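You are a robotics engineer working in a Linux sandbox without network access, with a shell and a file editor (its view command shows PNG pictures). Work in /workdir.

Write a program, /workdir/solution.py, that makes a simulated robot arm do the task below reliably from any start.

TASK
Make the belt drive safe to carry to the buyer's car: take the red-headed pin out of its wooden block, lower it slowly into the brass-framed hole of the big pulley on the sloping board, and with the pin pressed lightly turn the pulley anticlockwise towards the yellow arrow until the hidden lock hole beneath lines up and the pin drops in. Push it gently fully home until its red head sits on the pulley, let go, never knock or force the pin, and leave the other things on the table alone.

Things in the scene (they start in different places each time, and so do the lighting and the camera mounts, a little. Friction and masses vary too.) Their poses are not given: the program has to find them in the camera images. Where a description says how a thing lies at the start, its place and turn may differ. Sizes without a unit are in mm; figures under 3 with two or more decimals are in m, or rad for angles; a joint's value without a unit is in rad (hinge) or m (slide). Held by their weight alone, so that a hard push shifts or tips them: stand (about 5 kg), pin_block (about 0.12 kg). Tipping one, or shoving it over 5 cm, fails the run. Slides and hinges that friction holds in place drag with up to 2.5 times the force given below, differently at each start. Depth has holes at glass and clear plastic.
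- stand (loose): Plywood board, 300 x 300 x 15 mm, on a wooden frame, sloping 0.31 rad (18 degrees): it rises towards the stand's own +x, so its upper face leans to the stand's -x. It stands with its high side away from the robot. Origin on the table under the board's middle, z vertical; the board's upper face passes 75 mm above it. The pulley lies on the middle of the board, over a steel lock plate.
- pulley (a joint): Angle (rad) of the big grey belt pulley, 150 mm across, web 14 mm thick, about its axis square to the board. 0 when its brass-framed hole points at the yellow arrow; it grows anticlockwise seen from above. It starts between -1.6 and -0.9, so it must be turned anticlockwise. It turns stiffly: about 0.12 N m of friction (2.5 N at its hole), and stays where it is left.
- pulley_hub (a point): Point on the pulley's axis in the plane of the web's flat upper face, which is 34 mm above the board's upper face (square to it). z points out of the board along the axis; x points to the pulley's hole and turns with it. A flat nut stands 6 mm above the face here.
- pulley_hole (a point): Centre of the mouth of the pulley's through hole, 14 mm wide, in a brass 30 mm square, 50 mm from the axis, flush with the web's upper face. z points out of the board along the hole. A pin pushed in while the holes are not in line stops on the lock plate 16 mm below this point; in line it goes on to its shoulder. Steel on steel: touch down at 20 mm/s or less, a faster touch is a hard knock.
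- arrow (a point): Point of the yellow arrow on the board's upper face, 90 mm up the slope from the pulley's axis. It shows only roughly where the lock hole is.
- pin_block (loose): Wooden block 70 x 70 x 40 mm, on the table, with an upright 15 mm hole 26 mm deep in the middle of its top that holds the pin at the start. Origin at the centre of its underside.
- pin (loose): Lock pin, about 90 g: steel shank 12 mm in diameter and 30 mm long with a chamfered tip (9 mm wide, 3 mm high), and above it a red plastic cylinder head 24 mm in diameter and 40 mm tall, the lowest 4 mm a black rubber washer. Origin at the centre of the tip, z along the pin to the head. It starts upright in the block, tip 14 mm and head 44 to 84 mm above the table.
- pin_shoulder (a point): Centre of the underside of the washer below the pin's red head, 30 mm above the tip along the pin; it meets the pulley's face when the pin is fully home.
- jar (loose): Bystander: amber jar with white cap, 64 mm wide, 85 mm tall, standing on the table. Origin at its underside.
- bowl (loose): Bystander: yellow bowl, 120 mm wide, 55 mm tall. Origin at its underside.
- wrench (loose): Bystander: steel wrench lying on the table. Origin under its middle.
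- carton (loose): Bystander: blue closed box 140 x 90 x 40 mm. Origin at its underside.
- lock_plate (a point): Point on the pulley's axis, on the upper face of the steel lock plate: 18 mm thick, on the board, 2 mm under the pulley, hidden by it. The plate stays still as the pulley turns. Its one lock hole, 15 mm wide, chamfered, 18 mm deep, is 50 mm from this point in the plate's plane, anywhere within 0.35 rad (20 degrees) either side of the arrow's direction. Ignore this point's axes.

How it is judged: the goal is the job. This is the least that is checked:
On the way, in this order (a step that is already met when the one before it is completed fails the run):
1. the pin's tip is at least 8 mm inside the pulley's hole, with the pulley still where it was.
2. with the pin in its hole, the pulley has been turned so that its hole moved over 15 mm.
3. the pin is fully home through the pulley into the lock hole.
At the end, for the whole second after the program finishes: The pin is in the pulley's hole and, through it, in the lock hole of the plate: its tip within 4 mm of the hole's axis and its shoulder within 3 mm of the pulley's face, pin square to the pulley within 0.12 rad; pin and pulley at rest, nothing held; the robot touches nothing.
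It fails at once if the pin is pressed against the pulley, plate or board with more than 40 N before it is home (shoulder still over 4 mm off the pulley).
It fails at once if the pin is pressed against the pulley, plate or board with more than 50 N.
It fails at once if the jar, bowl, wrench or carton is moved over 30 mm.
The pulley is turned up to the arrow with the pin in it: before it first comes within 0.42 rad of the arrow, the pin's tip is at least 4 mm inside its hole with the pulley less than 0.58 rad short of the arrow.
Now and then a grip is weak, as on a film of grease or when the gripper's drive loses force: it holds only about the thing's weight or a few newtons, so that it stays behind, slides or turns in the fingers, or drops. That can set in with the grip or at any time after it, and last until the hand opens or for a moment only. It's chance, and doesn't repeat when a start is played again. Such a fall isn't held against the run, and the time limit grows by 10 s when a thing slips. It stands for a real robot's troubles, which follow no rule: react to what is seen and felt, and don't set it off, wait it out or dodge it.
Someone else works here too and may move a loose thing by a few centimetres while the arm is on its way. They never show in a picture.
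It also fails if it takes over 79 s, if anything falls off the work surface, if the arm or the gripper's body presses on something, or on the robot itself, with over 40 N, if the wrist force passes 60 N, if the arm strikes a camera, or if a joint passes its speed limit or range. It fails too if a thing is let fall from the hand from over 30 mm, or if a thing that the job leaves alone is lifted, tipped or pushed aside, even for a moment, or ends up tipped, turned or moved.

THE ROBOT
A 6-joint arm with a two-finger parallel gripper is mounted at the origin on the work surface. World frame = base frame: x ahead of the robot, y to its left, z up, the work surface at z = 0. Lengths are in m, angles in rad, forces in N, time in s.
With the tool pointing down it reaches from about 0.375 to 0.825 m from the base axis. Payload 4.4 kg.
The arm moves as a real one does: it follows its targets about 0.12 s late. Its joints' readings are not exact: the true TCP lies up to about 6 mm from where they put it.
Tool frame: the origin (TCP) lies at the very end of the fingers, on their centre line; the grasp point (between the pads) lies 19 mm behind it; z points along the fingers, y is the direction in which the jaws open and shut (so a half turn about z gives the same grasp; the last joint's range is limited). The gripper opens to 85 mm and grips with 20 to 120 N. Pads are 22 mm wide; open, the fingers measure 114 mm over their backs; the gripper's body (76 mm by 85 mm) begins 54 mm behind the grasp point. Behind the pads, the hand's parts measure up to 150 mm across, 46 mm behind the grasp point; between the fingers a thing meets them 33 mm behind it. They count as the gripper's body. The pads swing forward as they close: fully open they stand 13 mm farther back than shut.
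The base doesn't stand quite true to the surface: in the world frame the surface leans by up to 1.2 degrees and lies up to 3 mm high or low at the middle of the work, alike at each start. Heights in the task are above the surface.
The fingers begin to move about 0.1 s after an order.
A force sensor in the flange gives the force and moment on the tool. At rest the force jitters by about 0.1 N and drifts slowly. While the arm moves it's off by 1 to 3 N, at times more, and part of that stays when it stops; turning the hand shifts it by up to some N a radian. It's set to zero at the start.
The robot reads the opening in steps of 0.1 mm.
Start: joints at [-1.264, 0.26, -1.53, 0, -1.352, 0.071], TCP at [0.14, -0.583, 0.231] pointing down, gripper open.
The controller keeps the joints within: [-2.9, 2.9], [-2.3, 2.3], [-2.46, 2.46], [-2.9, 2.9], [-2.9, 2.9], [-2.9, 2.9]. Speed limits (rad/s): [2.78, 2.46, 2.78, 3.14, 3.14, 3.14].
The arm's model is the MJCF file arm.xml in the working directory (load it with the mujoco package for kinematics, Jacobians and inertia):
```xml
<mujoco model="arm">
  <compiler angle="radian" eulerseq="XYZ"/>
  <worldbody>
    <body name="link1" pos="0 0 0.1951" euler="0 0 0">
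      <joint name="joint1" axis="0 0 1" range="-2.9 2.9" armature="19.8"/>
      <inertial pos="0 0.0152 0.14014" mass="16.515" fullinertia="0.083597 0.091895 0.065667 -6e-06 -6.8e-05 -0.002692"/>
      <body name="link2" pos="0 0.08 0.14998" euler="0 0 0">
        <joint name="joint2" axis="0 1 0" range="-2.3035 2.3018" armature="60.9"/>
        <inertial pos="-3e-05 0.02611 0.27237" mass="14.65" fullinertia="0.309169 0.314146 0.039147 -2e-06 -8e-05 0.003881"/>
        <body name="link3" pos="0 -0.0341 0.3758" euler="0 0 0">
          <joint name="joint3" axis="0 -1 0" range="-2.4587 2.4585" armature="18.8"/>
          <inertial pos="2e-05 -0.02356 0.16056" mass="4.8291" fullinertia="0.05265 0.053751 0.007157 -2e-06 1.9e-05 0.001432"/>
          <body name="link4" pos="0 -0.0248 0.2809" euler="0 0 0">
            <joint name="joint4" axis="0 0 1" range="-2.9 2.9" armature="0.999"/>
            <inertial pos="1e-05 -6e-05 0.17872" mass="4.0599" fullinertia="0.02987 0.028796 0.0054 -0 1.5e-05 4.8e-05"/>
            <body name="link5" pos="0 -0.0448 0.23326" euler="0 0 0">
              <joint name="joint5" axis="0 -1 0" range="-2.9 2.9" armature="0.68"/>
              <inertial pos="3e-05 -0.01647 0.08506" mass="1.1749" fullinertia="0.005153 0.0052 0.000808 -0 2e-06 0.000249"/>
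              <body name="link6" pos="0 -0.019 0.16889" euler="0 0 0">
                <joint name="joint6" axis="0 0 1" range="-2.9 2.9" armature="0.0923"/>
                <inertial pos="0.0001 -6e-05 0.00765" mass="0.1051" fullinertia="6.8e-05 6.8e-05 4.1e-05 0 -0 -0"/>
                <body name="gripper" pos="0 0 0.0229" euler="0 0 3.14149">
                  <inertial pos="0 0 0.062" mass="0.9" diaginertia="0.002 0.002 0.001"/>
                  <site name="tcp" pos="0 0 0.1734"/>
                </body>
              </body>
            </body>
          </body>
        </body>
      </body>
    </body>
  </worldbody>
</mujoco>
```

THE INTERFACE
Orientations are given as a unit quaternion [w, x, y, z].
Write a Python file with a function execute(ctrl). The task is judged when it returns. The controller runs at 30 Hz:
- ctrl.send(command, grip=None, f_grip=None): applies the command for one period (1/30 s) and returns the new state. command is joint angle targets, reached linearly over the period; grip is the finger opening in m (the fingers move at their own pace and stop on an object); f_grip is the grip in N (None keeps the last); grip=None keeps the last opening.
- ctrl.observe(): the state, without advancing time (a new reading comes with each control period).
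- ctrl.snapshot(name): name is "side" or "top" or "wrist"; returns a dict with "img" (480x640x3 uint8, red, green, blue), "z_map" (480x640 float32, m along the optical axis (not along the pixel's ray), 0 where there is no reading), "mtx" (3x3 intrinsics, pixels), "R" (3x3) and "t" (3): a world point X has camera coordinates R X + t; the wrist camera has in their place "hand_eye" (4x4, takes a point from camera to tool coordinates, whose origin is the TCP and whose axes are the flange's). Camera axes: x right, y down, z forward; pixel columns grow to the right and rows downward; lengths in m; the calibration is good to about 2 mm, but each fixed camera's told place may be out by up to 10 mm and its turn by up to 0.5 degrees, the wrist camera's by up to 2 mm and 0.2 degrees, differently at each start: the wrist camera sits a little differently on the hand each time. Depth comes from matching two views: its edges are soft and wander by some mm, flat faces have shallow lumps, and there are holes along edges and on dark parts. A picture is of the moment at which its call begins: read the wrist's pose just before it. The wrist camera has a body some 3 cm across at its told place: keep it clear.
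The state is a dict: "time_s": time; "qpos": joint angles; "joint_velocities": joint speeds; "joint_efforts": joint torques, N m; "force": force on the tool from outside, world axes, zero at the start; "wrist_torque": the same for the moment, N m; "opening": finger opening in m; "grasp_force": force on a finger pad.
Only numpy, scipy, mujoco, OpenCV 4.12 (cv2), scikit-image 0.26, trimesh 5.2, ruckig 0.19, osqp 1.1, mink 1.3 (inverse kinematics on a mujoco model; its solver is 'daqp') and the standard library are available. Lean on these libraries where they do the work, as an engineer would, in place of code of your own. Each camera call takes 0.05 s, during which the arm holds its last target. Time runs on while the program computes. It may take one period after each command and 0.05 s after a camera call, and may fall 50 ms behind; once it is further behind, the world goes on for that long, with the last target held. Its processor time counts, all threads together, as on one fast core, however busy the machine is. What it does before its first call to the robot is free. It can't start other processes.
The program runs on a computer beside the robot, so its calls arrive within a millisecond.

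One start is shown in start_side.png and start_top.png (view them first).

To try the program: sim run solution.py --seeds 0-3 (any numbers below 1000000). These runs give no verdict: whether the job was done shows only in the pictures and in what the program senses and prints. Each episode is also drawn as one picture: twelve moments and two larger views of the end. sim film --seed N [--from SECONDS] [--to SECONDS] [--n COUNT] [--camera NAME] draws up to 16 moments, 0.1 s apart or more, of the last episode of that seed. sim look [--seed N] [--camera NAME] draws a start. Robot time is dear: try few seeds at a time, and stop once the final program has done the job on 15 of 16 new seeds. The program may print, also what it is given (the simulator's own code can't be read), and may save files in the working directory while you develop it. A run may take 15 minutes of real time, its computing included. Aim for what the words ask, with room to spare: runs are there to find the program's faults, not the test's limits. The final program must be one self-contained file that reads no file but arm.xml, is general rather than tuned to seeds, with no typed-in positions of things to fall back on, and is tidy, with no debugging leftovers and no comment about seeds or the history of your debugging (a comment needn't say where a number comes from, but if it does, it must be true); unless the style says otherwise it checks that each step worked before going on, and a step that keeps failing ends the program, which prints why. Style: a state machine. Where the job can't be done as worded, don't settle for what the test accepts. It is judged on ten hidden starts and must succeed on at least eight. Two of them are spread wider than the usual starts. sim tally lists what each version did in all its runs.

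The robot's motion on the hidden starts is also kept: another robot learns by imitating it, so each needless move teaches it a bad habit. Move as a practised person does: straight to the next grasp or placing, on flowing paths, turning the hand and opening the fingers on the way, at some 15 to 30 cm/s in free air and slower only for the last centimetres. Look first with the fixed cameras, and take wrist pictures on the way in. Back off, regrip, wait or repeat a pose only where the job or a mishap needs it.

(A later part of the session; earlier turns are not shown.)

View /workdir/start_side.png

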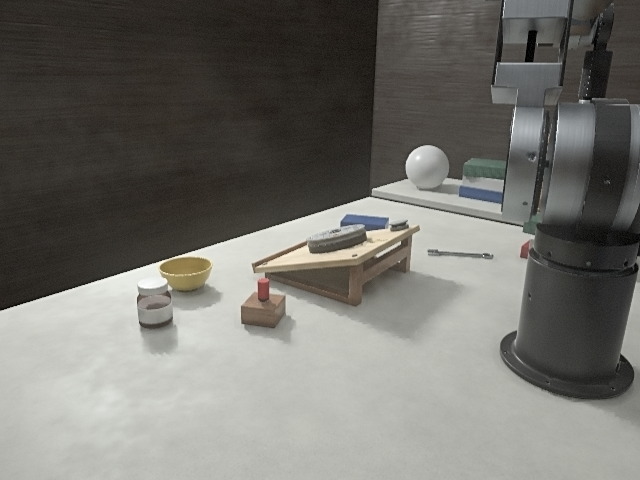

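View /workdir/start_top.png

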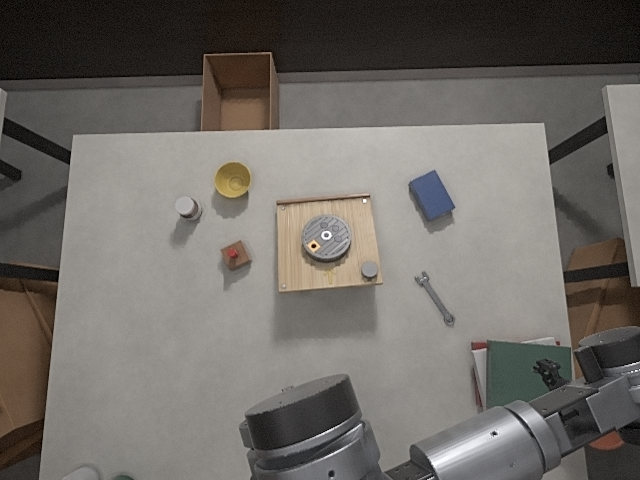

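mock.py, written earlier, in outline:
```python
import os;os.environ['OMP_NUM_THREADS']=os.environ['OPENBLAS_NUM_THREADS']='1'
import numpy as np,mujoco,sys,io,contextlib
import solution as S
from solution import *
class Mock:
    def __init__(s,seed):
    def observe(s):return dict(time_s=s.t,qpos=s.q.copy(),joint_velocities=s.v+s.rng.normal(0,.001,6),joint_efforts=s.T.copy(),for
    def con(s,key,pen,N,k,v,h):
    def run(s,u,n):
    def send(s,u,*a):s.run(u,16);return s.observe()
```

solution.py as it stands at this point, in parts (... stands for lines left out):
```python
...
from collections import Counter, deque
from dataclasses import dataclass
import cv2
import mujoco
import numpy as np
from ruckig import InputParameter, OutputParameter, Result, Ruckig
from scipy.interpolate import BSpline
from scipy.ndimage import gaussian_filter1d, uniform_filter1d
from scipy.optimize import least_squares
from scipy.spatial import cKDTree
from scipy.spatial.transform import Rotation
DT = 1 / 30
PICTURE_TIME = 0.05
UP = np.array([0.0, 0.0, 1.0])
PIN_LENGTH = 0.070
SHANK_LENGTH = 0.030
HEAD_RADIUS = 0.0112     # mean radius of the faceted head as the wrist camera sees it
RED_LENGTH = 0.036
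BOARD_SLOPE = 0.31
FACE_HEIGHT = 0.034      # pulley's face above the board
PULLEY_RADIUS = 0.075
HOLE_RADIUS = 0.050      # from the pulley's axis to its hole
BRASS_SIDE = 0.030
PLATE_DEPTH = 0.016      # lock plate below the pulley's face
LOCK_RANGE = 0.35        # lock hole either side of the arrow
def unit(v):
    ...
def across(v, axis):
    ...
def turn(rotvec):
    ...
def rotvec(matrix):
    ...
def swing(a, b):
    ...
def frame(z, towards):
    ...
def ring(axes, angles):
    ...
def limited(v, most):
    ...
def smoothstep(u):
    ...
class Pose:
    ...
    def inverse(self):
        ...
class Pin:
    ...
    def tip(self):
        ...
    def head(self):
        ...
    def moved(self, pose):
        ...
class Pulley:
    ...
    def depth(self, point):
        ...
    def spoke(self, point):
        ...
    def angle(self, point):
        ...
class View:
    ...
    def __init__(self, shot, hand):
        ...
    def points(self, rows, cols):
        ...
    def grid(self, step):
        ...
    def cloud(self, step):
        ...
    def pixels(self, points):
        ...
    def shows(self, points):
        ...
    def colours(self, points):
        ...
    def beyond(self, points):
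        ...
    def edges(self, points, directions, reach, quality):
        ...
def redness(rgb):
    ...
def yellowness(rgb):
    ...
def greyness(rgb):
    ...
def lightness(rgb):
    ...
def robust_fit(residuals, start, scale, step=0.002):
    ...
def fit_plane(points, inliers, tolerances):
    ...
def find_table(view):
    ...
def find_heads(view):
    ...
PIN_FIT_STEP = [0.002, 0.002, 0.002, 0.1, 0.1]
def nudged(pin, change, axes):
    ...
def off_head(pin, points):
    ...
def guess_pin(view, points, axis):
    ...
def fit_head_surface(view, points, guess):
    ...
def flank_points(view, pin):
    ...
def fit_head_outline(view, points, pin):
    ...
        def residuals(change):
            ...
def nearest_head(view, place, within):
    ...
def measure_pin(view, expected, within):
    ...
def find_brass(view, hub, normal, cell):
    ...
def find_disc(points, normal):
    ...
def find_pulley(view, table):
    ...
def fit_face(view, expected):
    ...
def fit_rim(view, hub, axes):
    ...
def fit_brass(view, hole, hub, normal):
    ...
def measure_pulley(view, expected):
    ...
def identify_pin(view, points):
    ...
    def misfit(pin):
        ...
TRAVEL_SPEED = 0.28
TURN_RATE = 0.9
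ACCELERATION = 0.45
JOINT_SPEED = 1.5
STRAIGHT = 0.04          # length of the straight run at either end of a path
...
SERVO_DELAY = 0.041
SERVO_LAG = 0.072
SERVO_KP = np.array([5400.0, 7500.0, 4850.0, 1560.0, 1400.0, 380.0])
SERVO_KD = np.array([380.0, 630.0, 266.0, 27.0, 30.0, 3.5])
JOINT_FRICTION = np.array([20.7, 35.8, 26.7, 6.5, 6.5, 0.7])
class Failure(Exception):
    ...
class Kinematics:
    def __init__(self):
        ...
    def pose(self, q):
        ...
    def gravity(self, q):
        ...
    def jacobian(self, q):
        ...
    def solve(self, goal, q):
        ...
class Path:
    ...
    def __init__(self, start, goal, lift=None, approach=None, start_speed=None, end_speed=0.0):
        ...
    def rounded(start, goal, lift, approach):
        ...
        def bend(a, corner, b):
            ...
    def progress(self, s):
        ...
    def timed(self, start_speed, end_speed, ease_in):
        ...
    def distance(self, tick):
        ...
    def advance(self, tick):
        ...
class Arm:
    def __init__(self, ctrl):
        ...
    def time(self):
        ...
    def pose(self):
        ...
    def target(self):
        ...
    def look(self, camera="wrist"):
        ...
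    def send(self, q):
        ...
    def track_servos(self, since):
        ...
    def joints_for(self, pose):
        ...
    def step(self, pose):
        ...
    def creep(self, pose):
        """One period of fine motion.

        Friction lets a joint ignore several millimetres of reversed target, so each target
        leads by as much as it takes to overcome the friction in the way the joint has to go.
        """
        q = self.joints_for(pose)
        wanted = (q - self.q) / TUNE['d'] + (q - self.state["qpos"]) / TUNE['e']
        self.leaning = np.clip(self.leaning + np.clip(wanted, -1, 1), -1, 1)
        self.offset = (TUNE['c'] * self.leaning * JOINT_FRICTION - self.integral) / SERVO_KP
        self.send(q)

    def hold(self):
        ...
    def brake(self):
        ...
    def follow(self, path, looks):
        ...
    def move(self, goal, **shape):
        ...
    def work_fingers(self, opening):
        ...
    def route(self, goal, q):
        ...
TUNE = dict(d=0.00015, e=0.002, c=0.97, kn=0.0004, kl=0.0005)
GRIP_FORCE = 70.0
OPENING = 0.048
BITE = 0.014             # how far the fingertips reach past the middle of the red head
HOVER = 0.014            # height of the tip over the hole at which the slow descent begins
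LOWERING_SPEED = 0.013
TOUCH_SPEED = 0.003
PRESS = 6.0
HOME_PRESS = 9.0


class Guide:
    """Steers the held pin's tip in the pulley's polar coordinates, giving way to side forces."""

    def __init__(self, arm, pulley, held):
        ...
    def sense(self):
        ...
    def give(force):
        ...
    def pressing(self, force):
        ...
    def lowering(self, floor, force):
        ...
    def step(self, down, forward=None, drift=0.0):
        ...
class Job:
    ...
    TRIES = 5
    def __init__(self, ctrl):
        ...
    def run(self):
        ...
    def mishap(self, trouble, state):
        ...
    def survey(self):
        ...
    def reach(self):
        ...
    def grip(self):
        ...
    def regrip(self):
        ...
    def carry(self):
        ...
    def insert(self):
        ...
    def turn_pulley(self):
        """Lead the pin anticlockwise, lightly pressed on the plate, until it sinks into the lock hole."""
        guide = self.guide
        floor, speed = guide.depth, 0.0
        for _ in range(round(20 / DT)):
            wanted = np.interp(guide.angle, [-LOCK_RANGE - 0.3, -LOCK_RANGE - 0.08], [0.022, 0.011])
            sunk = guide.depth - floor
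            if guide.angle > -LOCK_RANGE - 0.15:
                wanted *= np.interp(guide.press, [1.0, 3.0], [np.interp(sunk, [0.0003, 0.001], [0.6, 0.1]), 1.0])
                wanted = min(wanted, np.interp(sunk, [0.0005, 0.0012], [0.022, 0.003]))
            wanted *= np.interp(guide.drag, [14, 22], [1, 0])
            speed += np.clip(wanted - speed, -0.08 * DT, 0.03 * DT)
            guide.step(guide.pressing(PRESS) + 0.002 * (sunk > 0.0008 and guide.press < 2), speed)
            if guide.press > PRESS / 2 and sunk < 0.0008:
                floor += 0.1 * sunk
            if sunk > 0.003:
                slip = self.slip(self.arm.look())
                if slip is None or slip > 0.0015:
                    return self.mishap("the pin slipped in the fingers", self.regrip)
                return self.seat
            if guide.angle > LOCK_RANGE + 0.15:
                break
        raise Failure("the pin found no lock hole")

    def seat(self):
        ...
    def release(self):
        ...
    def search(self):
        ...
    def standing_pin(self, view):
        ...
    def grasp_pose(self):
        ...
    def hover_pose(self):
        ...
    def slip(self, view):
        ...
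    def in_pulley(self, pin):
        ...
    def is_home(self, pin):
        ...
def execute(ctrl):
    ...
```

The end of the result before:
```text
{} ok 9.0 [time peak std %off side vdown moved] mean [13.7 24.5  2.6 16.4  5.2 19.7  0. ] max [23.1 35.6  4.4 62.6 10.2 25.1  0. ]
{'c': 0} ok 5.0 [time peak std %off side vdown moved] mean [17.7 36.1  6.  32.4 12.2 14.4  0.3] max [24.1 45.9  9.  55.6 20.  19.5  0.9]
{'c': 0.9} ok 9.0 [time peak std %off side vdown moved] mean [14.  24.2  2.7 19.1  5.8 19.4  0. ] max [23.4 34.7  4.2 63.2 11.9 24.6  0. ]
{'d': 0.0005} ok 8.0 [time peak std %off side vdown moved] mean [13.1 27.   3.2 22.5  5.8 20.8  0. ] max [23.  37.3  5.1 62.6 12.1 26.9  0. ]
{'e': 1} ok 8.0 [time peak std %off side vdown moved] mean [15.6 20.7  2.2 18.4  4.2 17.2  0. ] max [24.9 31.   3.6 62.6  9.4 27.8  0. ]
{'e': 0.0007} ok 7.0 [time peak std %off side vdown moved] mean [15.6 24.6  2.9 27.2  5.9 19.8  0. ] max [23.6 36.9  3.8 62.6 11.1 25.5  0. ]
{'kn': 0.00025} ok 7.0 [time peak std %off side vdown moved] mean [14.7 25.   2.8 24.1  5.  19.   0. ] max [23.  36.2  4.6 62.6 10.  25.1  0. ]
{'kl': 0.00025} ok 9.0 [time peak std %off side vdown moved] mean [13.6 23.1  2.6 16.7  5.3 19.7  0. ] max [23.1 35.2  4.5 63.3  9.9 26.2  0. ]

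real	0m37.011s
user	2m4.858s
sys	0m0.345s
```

```bash
cd /workdir; python3 - <<'E'
from mock import *
R=[one((i,dict(e=1))) for i in range(12)]
for r in R:print(np.array(r[0]))
b=[r for r in R if not r[0][0]]
print(b[0][1][:330:3]);print(b[1][1][:330:8])
E
```

```text
[ 0.  23.1 29.9  3.5 45.8  5.7 12.5  0. ]
[ 0.  23.1 27.8  3.3 62.6  4.7 13.9  0. ]
[ 1.  24.9 29.6  1.3  0.   9.4 17.2  0. ]
[ 1.   9.5 11.8  1.   0.   2.9 13.4  0. ]
[ 1.  11.3 18.6  1.6  0.   4.  20.3  0. ]
[ 1.   8.9 11.8  1.3  0.   2.8 27.8  0. ]
[ 0.  23.5 27.4  3.6 47.9  3.3 12.6  0. ]
[ 1.   9.4 12.5  1.1  0.   3.2 24.   0. ]
[ 1.  11.  16.9  2.   2.8  2.  14.9  0. ]
[ 0.  23.  31.   3.4 52.9  4.1 15.7  0. ]
[ 1.  10.7 18.3  2.2  2.9  2.5 16.2  0. ]
[ 1.   9.  12.7  1.8  6.4  5.7 18.1  0. ]
[[  1.9 -15.3 -91.   -0.4   0.    0.    0.   22.5   0. ]
 [  2.  -13.7 -90.8  -0.4   0.    0.    0.   10.6   0. ]
 [  2.1 -12.8 -91.1  -0.5   0.    0.    0.   10.4   0. ]
 [  2.2 -11.5 -91.1  -0.4   0.    0.    0.   14.    0. ]
 [  2.3 -10.1 -91.   -0.3   0.    0.    0.   13.4   0. ]
 [  2.4  -8.2 -91.   -0.3   0.    0.    0.   20.3   0. ]
 [  2.5  -6.2 -90.9  -0.2   0.    0.    0.   17.6   0. ]
 [  2.6  -4.9 -91.1  -0.1   0.    0.    0.   12.2   0. ]
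 [  2.7  -3.6 -91.   -0.1   0.    0.    0.   13.1   0. ]
 [  2.8  -2.3 -91.   -0.    0.    0.    0.   12.3   0. ]
 [  2.9  -1.1 -91.   -0.    0.    0.    0.   11.8   0. ]
 [  3.    0.1 -91.1  -0.    0.    0.    0.   12.    0. ]
 [  3.1   1.3 -91.1  -0.    0.    0.    0.   12.4   0. ]
 [  3.2   2.6 -91.    0.    0.    0.    0.   12.5   0. ]
 [  3.3   3.8 -91.    0.    0.    0.    0.   12.1   0. ]
 [  3.4   5.  -91.1   0.1   0.    0.    0.   11.8   0. ]
 [  3.5   6.2 -91.1   0.1   0.    0.    0.   11.8   0. ]
 [  3.6   7.4 -91.1   0.1   0.    0.    0.   12.    0. ]
 [  3.7   8.6 -91.1   0.1   0.    0.    0.   11.9   0. ]
 [  3.8   9.7 -91.1   0.1   0.    0.    0.   11.8   0. ]
 [  3.9  10.9 -91.   -0.3   0.    0.    0.   12.1   0. ]
 [  4.   12.1 -91.   -0.3   0.    0.    0.   11.6   0. ]
 [  4.1  13.1 -91.   -0.3   0.    0.    0.    9.6   0. ]
 [  4.2  13.9 -91.   -0.3   0.    0.    0.    6.5   0. ]
 [  4.3  14.4 -91.   -0.2   0.    0.    0.    3.6   0. ]
 [  4.4  14.7 -91.1  -0.2   0.    0.    0.    2.5   0. ]
 [  4.5  15.  -91.1  -0.2   0.    0.    0.    2.9   0. ]
 [  4.6  15.3 -91.1  -0.2   0.    0.    0.    2.9   0. ]
 [  4.7  15.6 -91.1  -0.2   0.    0.    0.    2.7   0. ]
 [  4.8  15.8 -91.1  -0.1   0.    0.    0.    2.5   0. ]
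 [  4.9  16.1 -91.1  -0.1   2.4  -0.1   0.1   2.2   0. ]
 [  5.   16.1 -91.2  -0.1   6.6   0.    1.1   0.    0. ]
 [  5.1  16.1 -91.2  -0.1   6.6   0.1   1.5   0.3   0. ]
 [  5.2  16.3 -91.2  -0.1  13.1  -0.3   0.9  -0.6   0. ]
 [  5.3  16.1 -90.9  -0.    6.4  -1.   -3.2  -0.6   0. ]
 [  5.4  16.1 -90.4   0.    6.7  -0.2  -3.8   0.3   0. ]
 [  5.5  16.1 -89.3  -0.1   6.7   0.5  -4.9  -0.2   0. ]
 [  5.6  16.1 -88.4  -0.2   4.    0.4  -8.5   0.1   0.8]
 [  5.7  16.1 -86.9  -0.3   5.3  -1.7  -9.2   0.    2.3]
 [  5.8  16.1 -84.9  -0.4   4.4  -1.1  -9.3  -1.2   4.3]
 [  5.9  16.1 -82.4  -0.6   5.2  -0.5  -9.2   0.2   6.9]
 [  6.   16.1 -80.2  -0.6   4.5  -0.3  -9.1   0.1   9. ]
 [  6.1  16.1 -78.1  -0.6   5.   -0.1  -9.3  -0.1  11.2]
 [  6.2  16.1 -75.8  -0.7   5.1   0.1  -9.3   0.4  13.5]
 [  6.3  16.1 -73.8  -0.7   6.2   0.3  -9.9  -0.2  15.6]
 [  6.4  16.1 -71.6  -0.7   6.6   0.5 -10.2   0.2  17.8]
 [  6.5  16.1 -69.4  -0.7   6.4   0.6 -10.1   0.1  20. ]
 [  6.6  16.1 -67.2  -0.8   7.2   0.8 -10.6  -0.   22.2]
 [  6.7  16.1 -64.9  -0.8   6.7   0.9 -10.4  -0.1  24.5]
 [  6.8  16.1 -62.7  -0.8   7.4   1.1 -10.7   0.   26.7]
 [  6.9  16.1 -60.4  -0.8   6.4   1.2 -10.2  -0.2  29. ]
 [  7.   16.1 -58.2  -0.8   6.8   1.2 -10.3  -0.1  31.3]
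 [  7.1  16.1 -56.   -0.9   6.9   1.3 -10.4   0.1  33.5]
 [  7.2  16.1 -53.8  -0.9   7.1   1.5 -10.5  -0.2  35.7]
 [  7.3  16.1 -51.5  -0.9   7.2   1.4 -10.6   0.2  38. ]
 [  7.4  16.1 -49.2  -0.9   6.9   1.3 -10.5  -0.1  40.2]
 [  7.5  16.1 -46.9  -0.8   6.7   1.2 -10.3  -0.   42.5]
 [  7.6  16.1 -44.7  -0.9   7.    1.3 -10.5  -0.   44.8]
 [  7.7  16.1 -42.5  -0.9   7.3   1.5 -10.6   0.3  47. ]
 [  7.8  16.2 -40.4  -0.9   7.7   1.9 -10.8  -0.3  49.2]
 [  7.9  16.2 -38.3  -1.    7.7   2.2 -10.6   0.4  51.2]
 [  8.   16.1 -36.6  -1.    7.3   2.5 -10.3  -0.3  53. ]
 [  8.1  16.1 -34.9  -1.    7.    2.5  -9.9   0.   54.7]
 [  8.2  16.2 -33.5  -1.    7.9   2.5 -10.2   0.   56.1]
 [  8.3  16.1 -32.3  -1.    7.4   2.6  -9.9   0.1  57.4]
 [  8.4  16.2 -31.1  -1.    8.2   2.2 -10.2   0.   58.5]
 [  8.5  16.2 -30.   -1.    8.3   1.8 -10.2   0.3  59.6]
 [  8.6  16.2 -29.1  -0.9  12.6   1.  -12.3  -1.   60.5]
 [  8.7  16.  -27.5  -0.6  -0.5  -0.1  -6.3  -0.3  61.8]
 [  8.8  16.1 -26.2  -0.6   7.9  -0.1  -9.4   0.5  63.1]
 [  8.9  16.1 -25.5  -0.7   4.8   0.6  -8.1  -0.6  63.8]
 [  9.   16.1 -24.6  -0.7   4.3   0.2  -8.    0.2  64.8]
 [  9.1  16.1 -23.6  -0.7   5.9   0.7  -8.8   0.1  65.8]
 [  9.2  16.1 -22.5  -0.8   5.9   1.1  -9.    0.1  67. ]
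 [  9.3  16.1 -21.4  -0.9   7.4   1.6  -9.6   0.2  68.1]
 [  9.4  16.1 -20.3  -0.8   6.4  -0.1  -8.8  -0.8  69.1]
 [  9.5  16.1 -19.1  -0.7   5.1  -0.   -8.4   0.6  70.3]
 [  9.6  16.1 -18.   -0.6   6.8  -0.   -9.3  -0.3  71.3]
 [  9.7  16.1 -16.9  -0.6   6.2  -0.1  -9.1   0.2  72.5]
 [  9.8  16.1 -15.8  -0.6   6.1   0.   -9.   -0.3  73.5]
 [  9.9  16.1 -14.6  -0.6   6.8  -0.1  -9.2   0.3  74.7]
 [ 10.   16.1 -13.6  -0.6   6.2   0.   -9.2  -0.2  75.8]
 [ 10.1  16.1 -12.4  -0.6   6.6  -0.1  -9.2   0.1  76.9]
 [ 10.2  16.1 -11.3  -0.6   6.6  -0.   -9.3   0.   78. ]
 [ 10.3  16.1 -10.2  -0.6   7.2  -0.1  -9.6  -0.   79.1]
 [ 10.4  16.1  -9.   -0.6   6.1  -0.1  -9.1  -0.2  80.3]
 [ 10.5  16.1  -7.9  -0.6   6.9  -0.2  -9.3   0.2  81.4]
 [ 10.6  16.1  -6.8  -0.6   5.9  -0.2  -9.   -0.1  82.5]
 [ 10.7  16.1  -5.7  -0.6   6.6  -0.2  -9.2   0.2  83.6]
 [ 10.8  16.1  -4.6  -0.6   6.5  -0.2  -9.3  -0.2  84.7]
 [ 10.9  16.2  -3.2  -0.5   0.4  -0.6  -5.8   2.4  86. ]
 [ 11.   16.5  -2.1  -0.4   1.8  -0.6  -5.4   3.2  87.1]
 [ 11.1  16.8  -1.2  -0.3   1.9  -0.7  -5.2   2.2  88. ]
 [ 11.2  17.   -0.5  -0.3   1.8  -0.9  -5.2   1.4  88.6]
 [ 11.3  17.1   0.1  -0.3   1.7  -1.1  -5.1   0.9  89.3]
 [ 11.4  17.3   0.6  -0.2   2.   -1.   -5.    3.1  89.8]
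 [ 11.5  17.7   0.9   0.    2.4  -1.3  -4.7   4.7  90.1]
 [ 11.6  18.1   1.4  -0.1   2.8   0.1  -4.9   2.6  90.6]
 [ 11.7  18.2   1.7  -0.1   2.8   0.5  -4.9   0.   90.9]
 [ 11.8  18.2   2.   -0.1   2.8   0.6  -4.9   1.   91.2]
 [ 11.9  18.4   2.3  -0.2   2.8   0.7  -4.9   1.3  91.5]
 [ 12.   18.5   2.5  -0.2   4.9   1.   -8.5   1.1  91.7]
 [ 12.1  18.6   2.7  -0.2   6.8   2.5 -11.6   0.5  91.8]
 [ 12.2  18.6   2.8  -0.3   8.    3.7 -15.2   0.6  92. ]
 [ 12.3  18.7   3.   -0.3   9.1   4.9 -18.4   0.2  92.2]
 [ 12.4  18.6   3.   -0.1   4.4  -2.1 -18.2  -0.8  92.2]
 [ 12.5  18.6   3.   -0.1   4.5  -2.2 -17.9   1.   92.2]
 [ 12.6  18.7   3.1  -0.2   7.5   2.  -19.6   0.7  92.2]
 [ 12.7  18.7   3.1  -0.2   8.2  -1.1 -20.7  -1.4  92.3]
 [ 12.8  18.6   3.1  -0.1   3.3  -3.2 -20.6  -0.1  92.3]]
[[  1.9 -15.1 -40.4   0.1   0.    0.    0.   26.6   0. ]
 [  2.1 -12.2 -40.7  -0.    0.    0.    0.   10.9   0. ]
 [  2.4  -8.3 -40.6   0.3   0.    0.    0.    9.7   0. ]
 [  2.7  -5.4 -40.9   0.2   0.    0.    0.   13.8   0. ]
 [  2.9  -1.9 -41.    0.3   0.    0.    0.   13.4   0. ]
 [  3.2   1.6 -40.8   0.2   0.    0.    0.   12.9   0. ]
 [  3.5   5.  -40.8   0.1   0.    0.    0.   13.6   0. ]
 [  3.7   8.5 -40.9   0.2   0.    0.    0.   12.8   0. ]
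 [  4.   11.9 -41.    0.4   0.    0.    0.   13.3   0. ]
 [  4.3  14.2 -41.1   0.5   0.    0.    0.    3.3   0. ]
 [  4.5  15.1 -41.1   0.5   0.2  -0.3   0.5   3.8   0. ]
 [  4.8  16.  -41.1   0.5   0.3  -0.4   0.7   3.    0. ]
 [  5.1  16.1 -41.1   0.4   5.1   1.3  -0.5  -1.5   0. ]
 [  5.3  16.1 -39.6   0.1   3.8  -0.   -1.4  -0.    0. ]
 [  5.6  16.1 -37.1   0.1   5.    1.   -8.4   0.1   1.9]
 [  5.9  16.1 -31.5   0.1   6.    2.   -9.2  -0.    7.5]
 [  6.1  16.1 -25.7   0.    6.    2.5  -9.5  -0.   13.2]
 [  6.4  16.1 -20.1   0.    6.5   2.3  -9.3  -0.   18.8]
 [  6.7  16.1 -16.    0.    6.3   2.2  -8.9   0.1  22.9]
 [  6.9  16.1 -12.8   0.    6.7   2.   -8.8  -0.1  26.1]
 [  7.2  16.1  -9.9   0.    6.5   2.2  -8.8  -0.   29. ]
 [  7.5  16.2  -6.9  -0.    9.5   1.9  -9.4   0.5  32. ]
 [  7.7  16.   -4.2  -0.1   1.6   2.5  -7.8  -3.   34.7]
 [  8.   16.6  -1.1   0.3   2.1  -0.5  -6.    0.9  37.8]
 [  8.3  17.    0.8   0.2   2.   -0.4  -5.9   0.3  39.8]
 [  8.5  17.4   2.4   0.3   1.6  -0.2  -5.8   2.5  41.4]
 [  8.8  17.7   3.    0.2   5.9   0.6 -11.2   0.1  42. ]
 [  9.1  17.8   3.3   0.2   6.5  -1.4 -16.6  -1.5  42.2]
 [  9.3  17.8   3.5   0.1   7.1   2.4 -20.4   0.   42.4]
 [  9.6  17.8   3.5   0.1   7.1   2.3 -20.5  -0.   42.4]
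 [  9.9  17.8   3.5   0.1   7.1   2.3 -20.5  -0.   42.4]
 [ 10.1  17.8   3.5   0.1   7.1   2.3 -20.5  -0.   42.4]
 [ 10.4  17.8   3.5   0.1   7.1   2.3 -20.5  -0.   42.4]
 [ 10.7  17.8   3.8   0.2   8.   -1.1 -26.6   0.   42.7]
 [ 10.9  17.8   3.8   0.2   8.   -1.1 -26.6   0.   42.7]
 [ 11.2  17.3   3.8   0.2   0.2  -1.6 -24.6   0.   42.8]
 [ 11.5  17.4   3.8   0.1   2.2   0.6 -24.5   2.8  42.8]
 [ 11.7  17.7   3.8   0.1  12.    1.3 -23.7   0.   42.8]
 [ 12.   17.5   3.8   0.1   3.4  -0.1 -24.2  -1.8  42.8]
 [ 12.3  17.5   3.8   0.1   2.4  -0.2 -24.3   0.   42.8]
 [ 12.5  17.5   3.8   0.1   2.4  -0.2 -24.3   0.   42.8]
 [ 12.8  17.8   3.8   0.1  12.5   1.2 -23.6   0.   42.8]]
```

```bash
cd /workdir; python3 - <<'E'
s=open('p2.py').read()
s=s.replace(''' + (q - self.state["qpos"]) / TUNE['e']''','')
open('p2.py','w').write(s)
s=open('p3.py').read()
a=s.index("        floor, speed = guide.depth, 0.0");b=s.index("    def seat")
s=s[:a]+'''        floor, brink, speed = guide.depth, guide.angle, 0.0
        for _ in range(round(15 / DT)):
            sunk = guide.depth - floor
            if sunk < 0.0003 or guide.angle < -LOCK_RANGE - 0.2:
                floor, brink = floor + 0.04 * sunk, guide.angle
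            left = 0.0022 - (self.pulley.angle(guide.aim) - brink) * HOLE_RADIUS
            if brink != guide.angle and left < 0.0003:
                return self.seat
            wanted = np.interp(guide.angle, [-LOCK_RANGE - 0.35, -LOCK_RANGE - 0.1], [0.022, 0.009])
            wanted *= np.interp(guide.drag, [16, 24], [1, 0])
            speed += np.clip(wanted - speed, -0.08 * DT, 0.03 * DT)
            guide.step(guide.pressing(PRESS), speed)
            if guide.angle > LOCK_RANGE + 0.15:
                break
        raise Failure("the pin found no lock hole")

'''+s[b:]
s=s.replace("PRESS = 6.0","PRESS = 7.0").replace("HOME_PRESS = 9.0","HOME_PRESS = 10.0").replace("0.013\n","0.012\n")
open('p3.py','w').write(s)
E
cat > dev_tail.py <<'E'


import pickle as _pk, sys as _sys, traceback as _tb
class _Rec:
    def __init__(s,c): s.c=c; s.L=[]; s.S=[]; s.job=None; s.fault=None
    def st(s):
        f=_sys._getframe()
        while f and f.f_code.co_name!='run': f=f.f_back
        return f.f_locals['state'].__name__ if f and 'state' in f.f_locals else ''
    def observe(s): return s.c.observe()
    def snapshot(s,n):
        o=s.c.observe(); r=s.c.snapshot(n); s.S.append(dict(r,o=o,name=n,tag=s.st())); return r
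    def send(s,q,g=None,f=None):
        if s.fault: g,f=s.fault(s,g,f)
        o=s.c.send(q,g,f); j=s.job
        s.L.append(dict(o=o,u=q,q=j.arm.q,st=s.st(),I=j.arm.integral.copy(),lean=j.arm.leaning.copy(),held=j.held and vars(j.held),P=j.pulley and vars(j.pulley),zero=j.guide and j.guide.zero)); return o
_FAULT=None
def execute(ctrl):
    cv2.setNumThreads(1); r=_Rec(ctrl); r.fault=_FAULT; r.job=Job(r)
    try: r.job.run()
    except Exception: print(_tb.format_exc())
    finally:
        n='d/r_%d.pkl'%int(abs(r.S[0]['t'][0])*1e6); print(n); _pk.dump((r.S,r.L),open(n,'wb'))
E
cat > mk.sh <<'E'
cat p1.py p2.py p3.py > solution.py; cat solution.py dev_tail.py > dev.py
E
cat > show.py <<'E'
import pickle,sys
from solution import *
np.set_printoptions(precision=1,suppress=True,linewidth=220,floatmode='fixed')
S,L=pickle.load(open('d/r_%s.pkl'%sys.argv[1],'rb'));K=Kinematics();a,b,n=map(float,sys.argv[2:5]);last=None
for i,l in enumerate(L):
    o=l['o'];h=K.pose(o['qpos']);v=0 if last is None else np.linalg.norm(h.p-last[0])/(o['time_s']-last[1]);last=h.p,o['time_s']
    if not a<=o['time_s']<=b or i%n:continue
    if l['zero'] is None or l['st'] in('reach','search','carry') or not l['held']:print('%.2f'%o['time_s'],l['st'][:5],h.p*1e3,'v%.0f'%(v*1e3),(K.pose(l['q']).p-h.p)*1e3,o['force'],'%.1f %.0f'%(o['opening']*1e3,o['grasp_force']));continue
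    P=Pulley(**l['P']);t=Pin(**l['held']).moved(h).tip;an=P.angle(t);ax=frame(P.normal,P.spoke(t));t2=Pin(**l['held']).moved(K.pose(l['q'])).tip
    print('%.2f %s d%.2f arc%.1f r%.1f v%.0f'%(o['time_s'],l['st'][:5],P.depth(t)*1e3,an*50,np.linalg.norm(P.spoke(t))*1e3,v*1e3),(t2-t)@ax*1e3,'F',(o['force']-l['zero'])@ax,'I',(l['I']/JOINT_FRICTION)[:5],l['lean'][:5],'%.0f'%o['grasp_force'])
E
sh mk.sh; python3 mock.py "[{},dict(kn=.0006),dict(c=1.)]"; sim run dev.py --seeds 0-1
```

```text
 15.4 s    the pin stopped short of home
 17.1 s    the pin stopped short of home
{} ok 12.0 [time peak std %off side vdown moved] mean [10.3 17.8  1.8  1.8  3.3 15.9  0. ] max [12.6 24.1  2.5  6.   4.6 20.4  0. ]
{'kn': 0.0006} ok 10.0 [time peak std %off side vdown moved] mean [10.9 22.6  2.5  3.8  4.1 15.3  0. ] max [15.3 41.8  4.2  8.4  6.6 20.2  0. ]
{'c': 1.0} ok 12.0 [time peak std %off side vdown moved] mean [10.3 17.5  1.7  1.7  3.2 16.4  0. ] max [12.7 24.8  2.4  6.8  4.6 22.4  0. ]
seed 0: ran (23.75 s)
  peaks (forces smoothed over 0.04 s; joint_speed as a share of its limit): {'wrist_N': 20.14, 'joint_speed': 0.3}
  printed:
      0.0 s  survey
      0.0 s  reach
      5.4 s  grip
      5.8 s  carry
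      9.6 s  insert
     12.8 s  turn_pulley
     18.5 s  seat
     21.1 s  release
    The tip is 29.7 mm deep, +0.31 rad from the arrow.
    Done: the pin is home and the pulley is locked.
    d/r_79096.pkl
seed 1: ran (21.25 s)
  peaks (forces smoothed over 0.04 s; joint_speed as a share of its limit): {'wrist_N': 19.07, 'joint_speed': 0.23}
  printed:
      0.0 s  survey
      0.0 s  reach
      4.9 s  grip
      5.3 s  carry
      8.3 s  insert
     11.7 s  turn_pulley
     16.5 s  seat
     18.6 s  release
    The tip is 30.1 mm deep, -0.02 rad from the arrow.
    Done: the pin is home and the pulley is locked.
    d/r_86915.pkl
seed 0 drawn, picture: /workdir/pics/film_8_0.png
seed 1 drawn, picture: /workdir/pics/film_8_1.png
2 run
```

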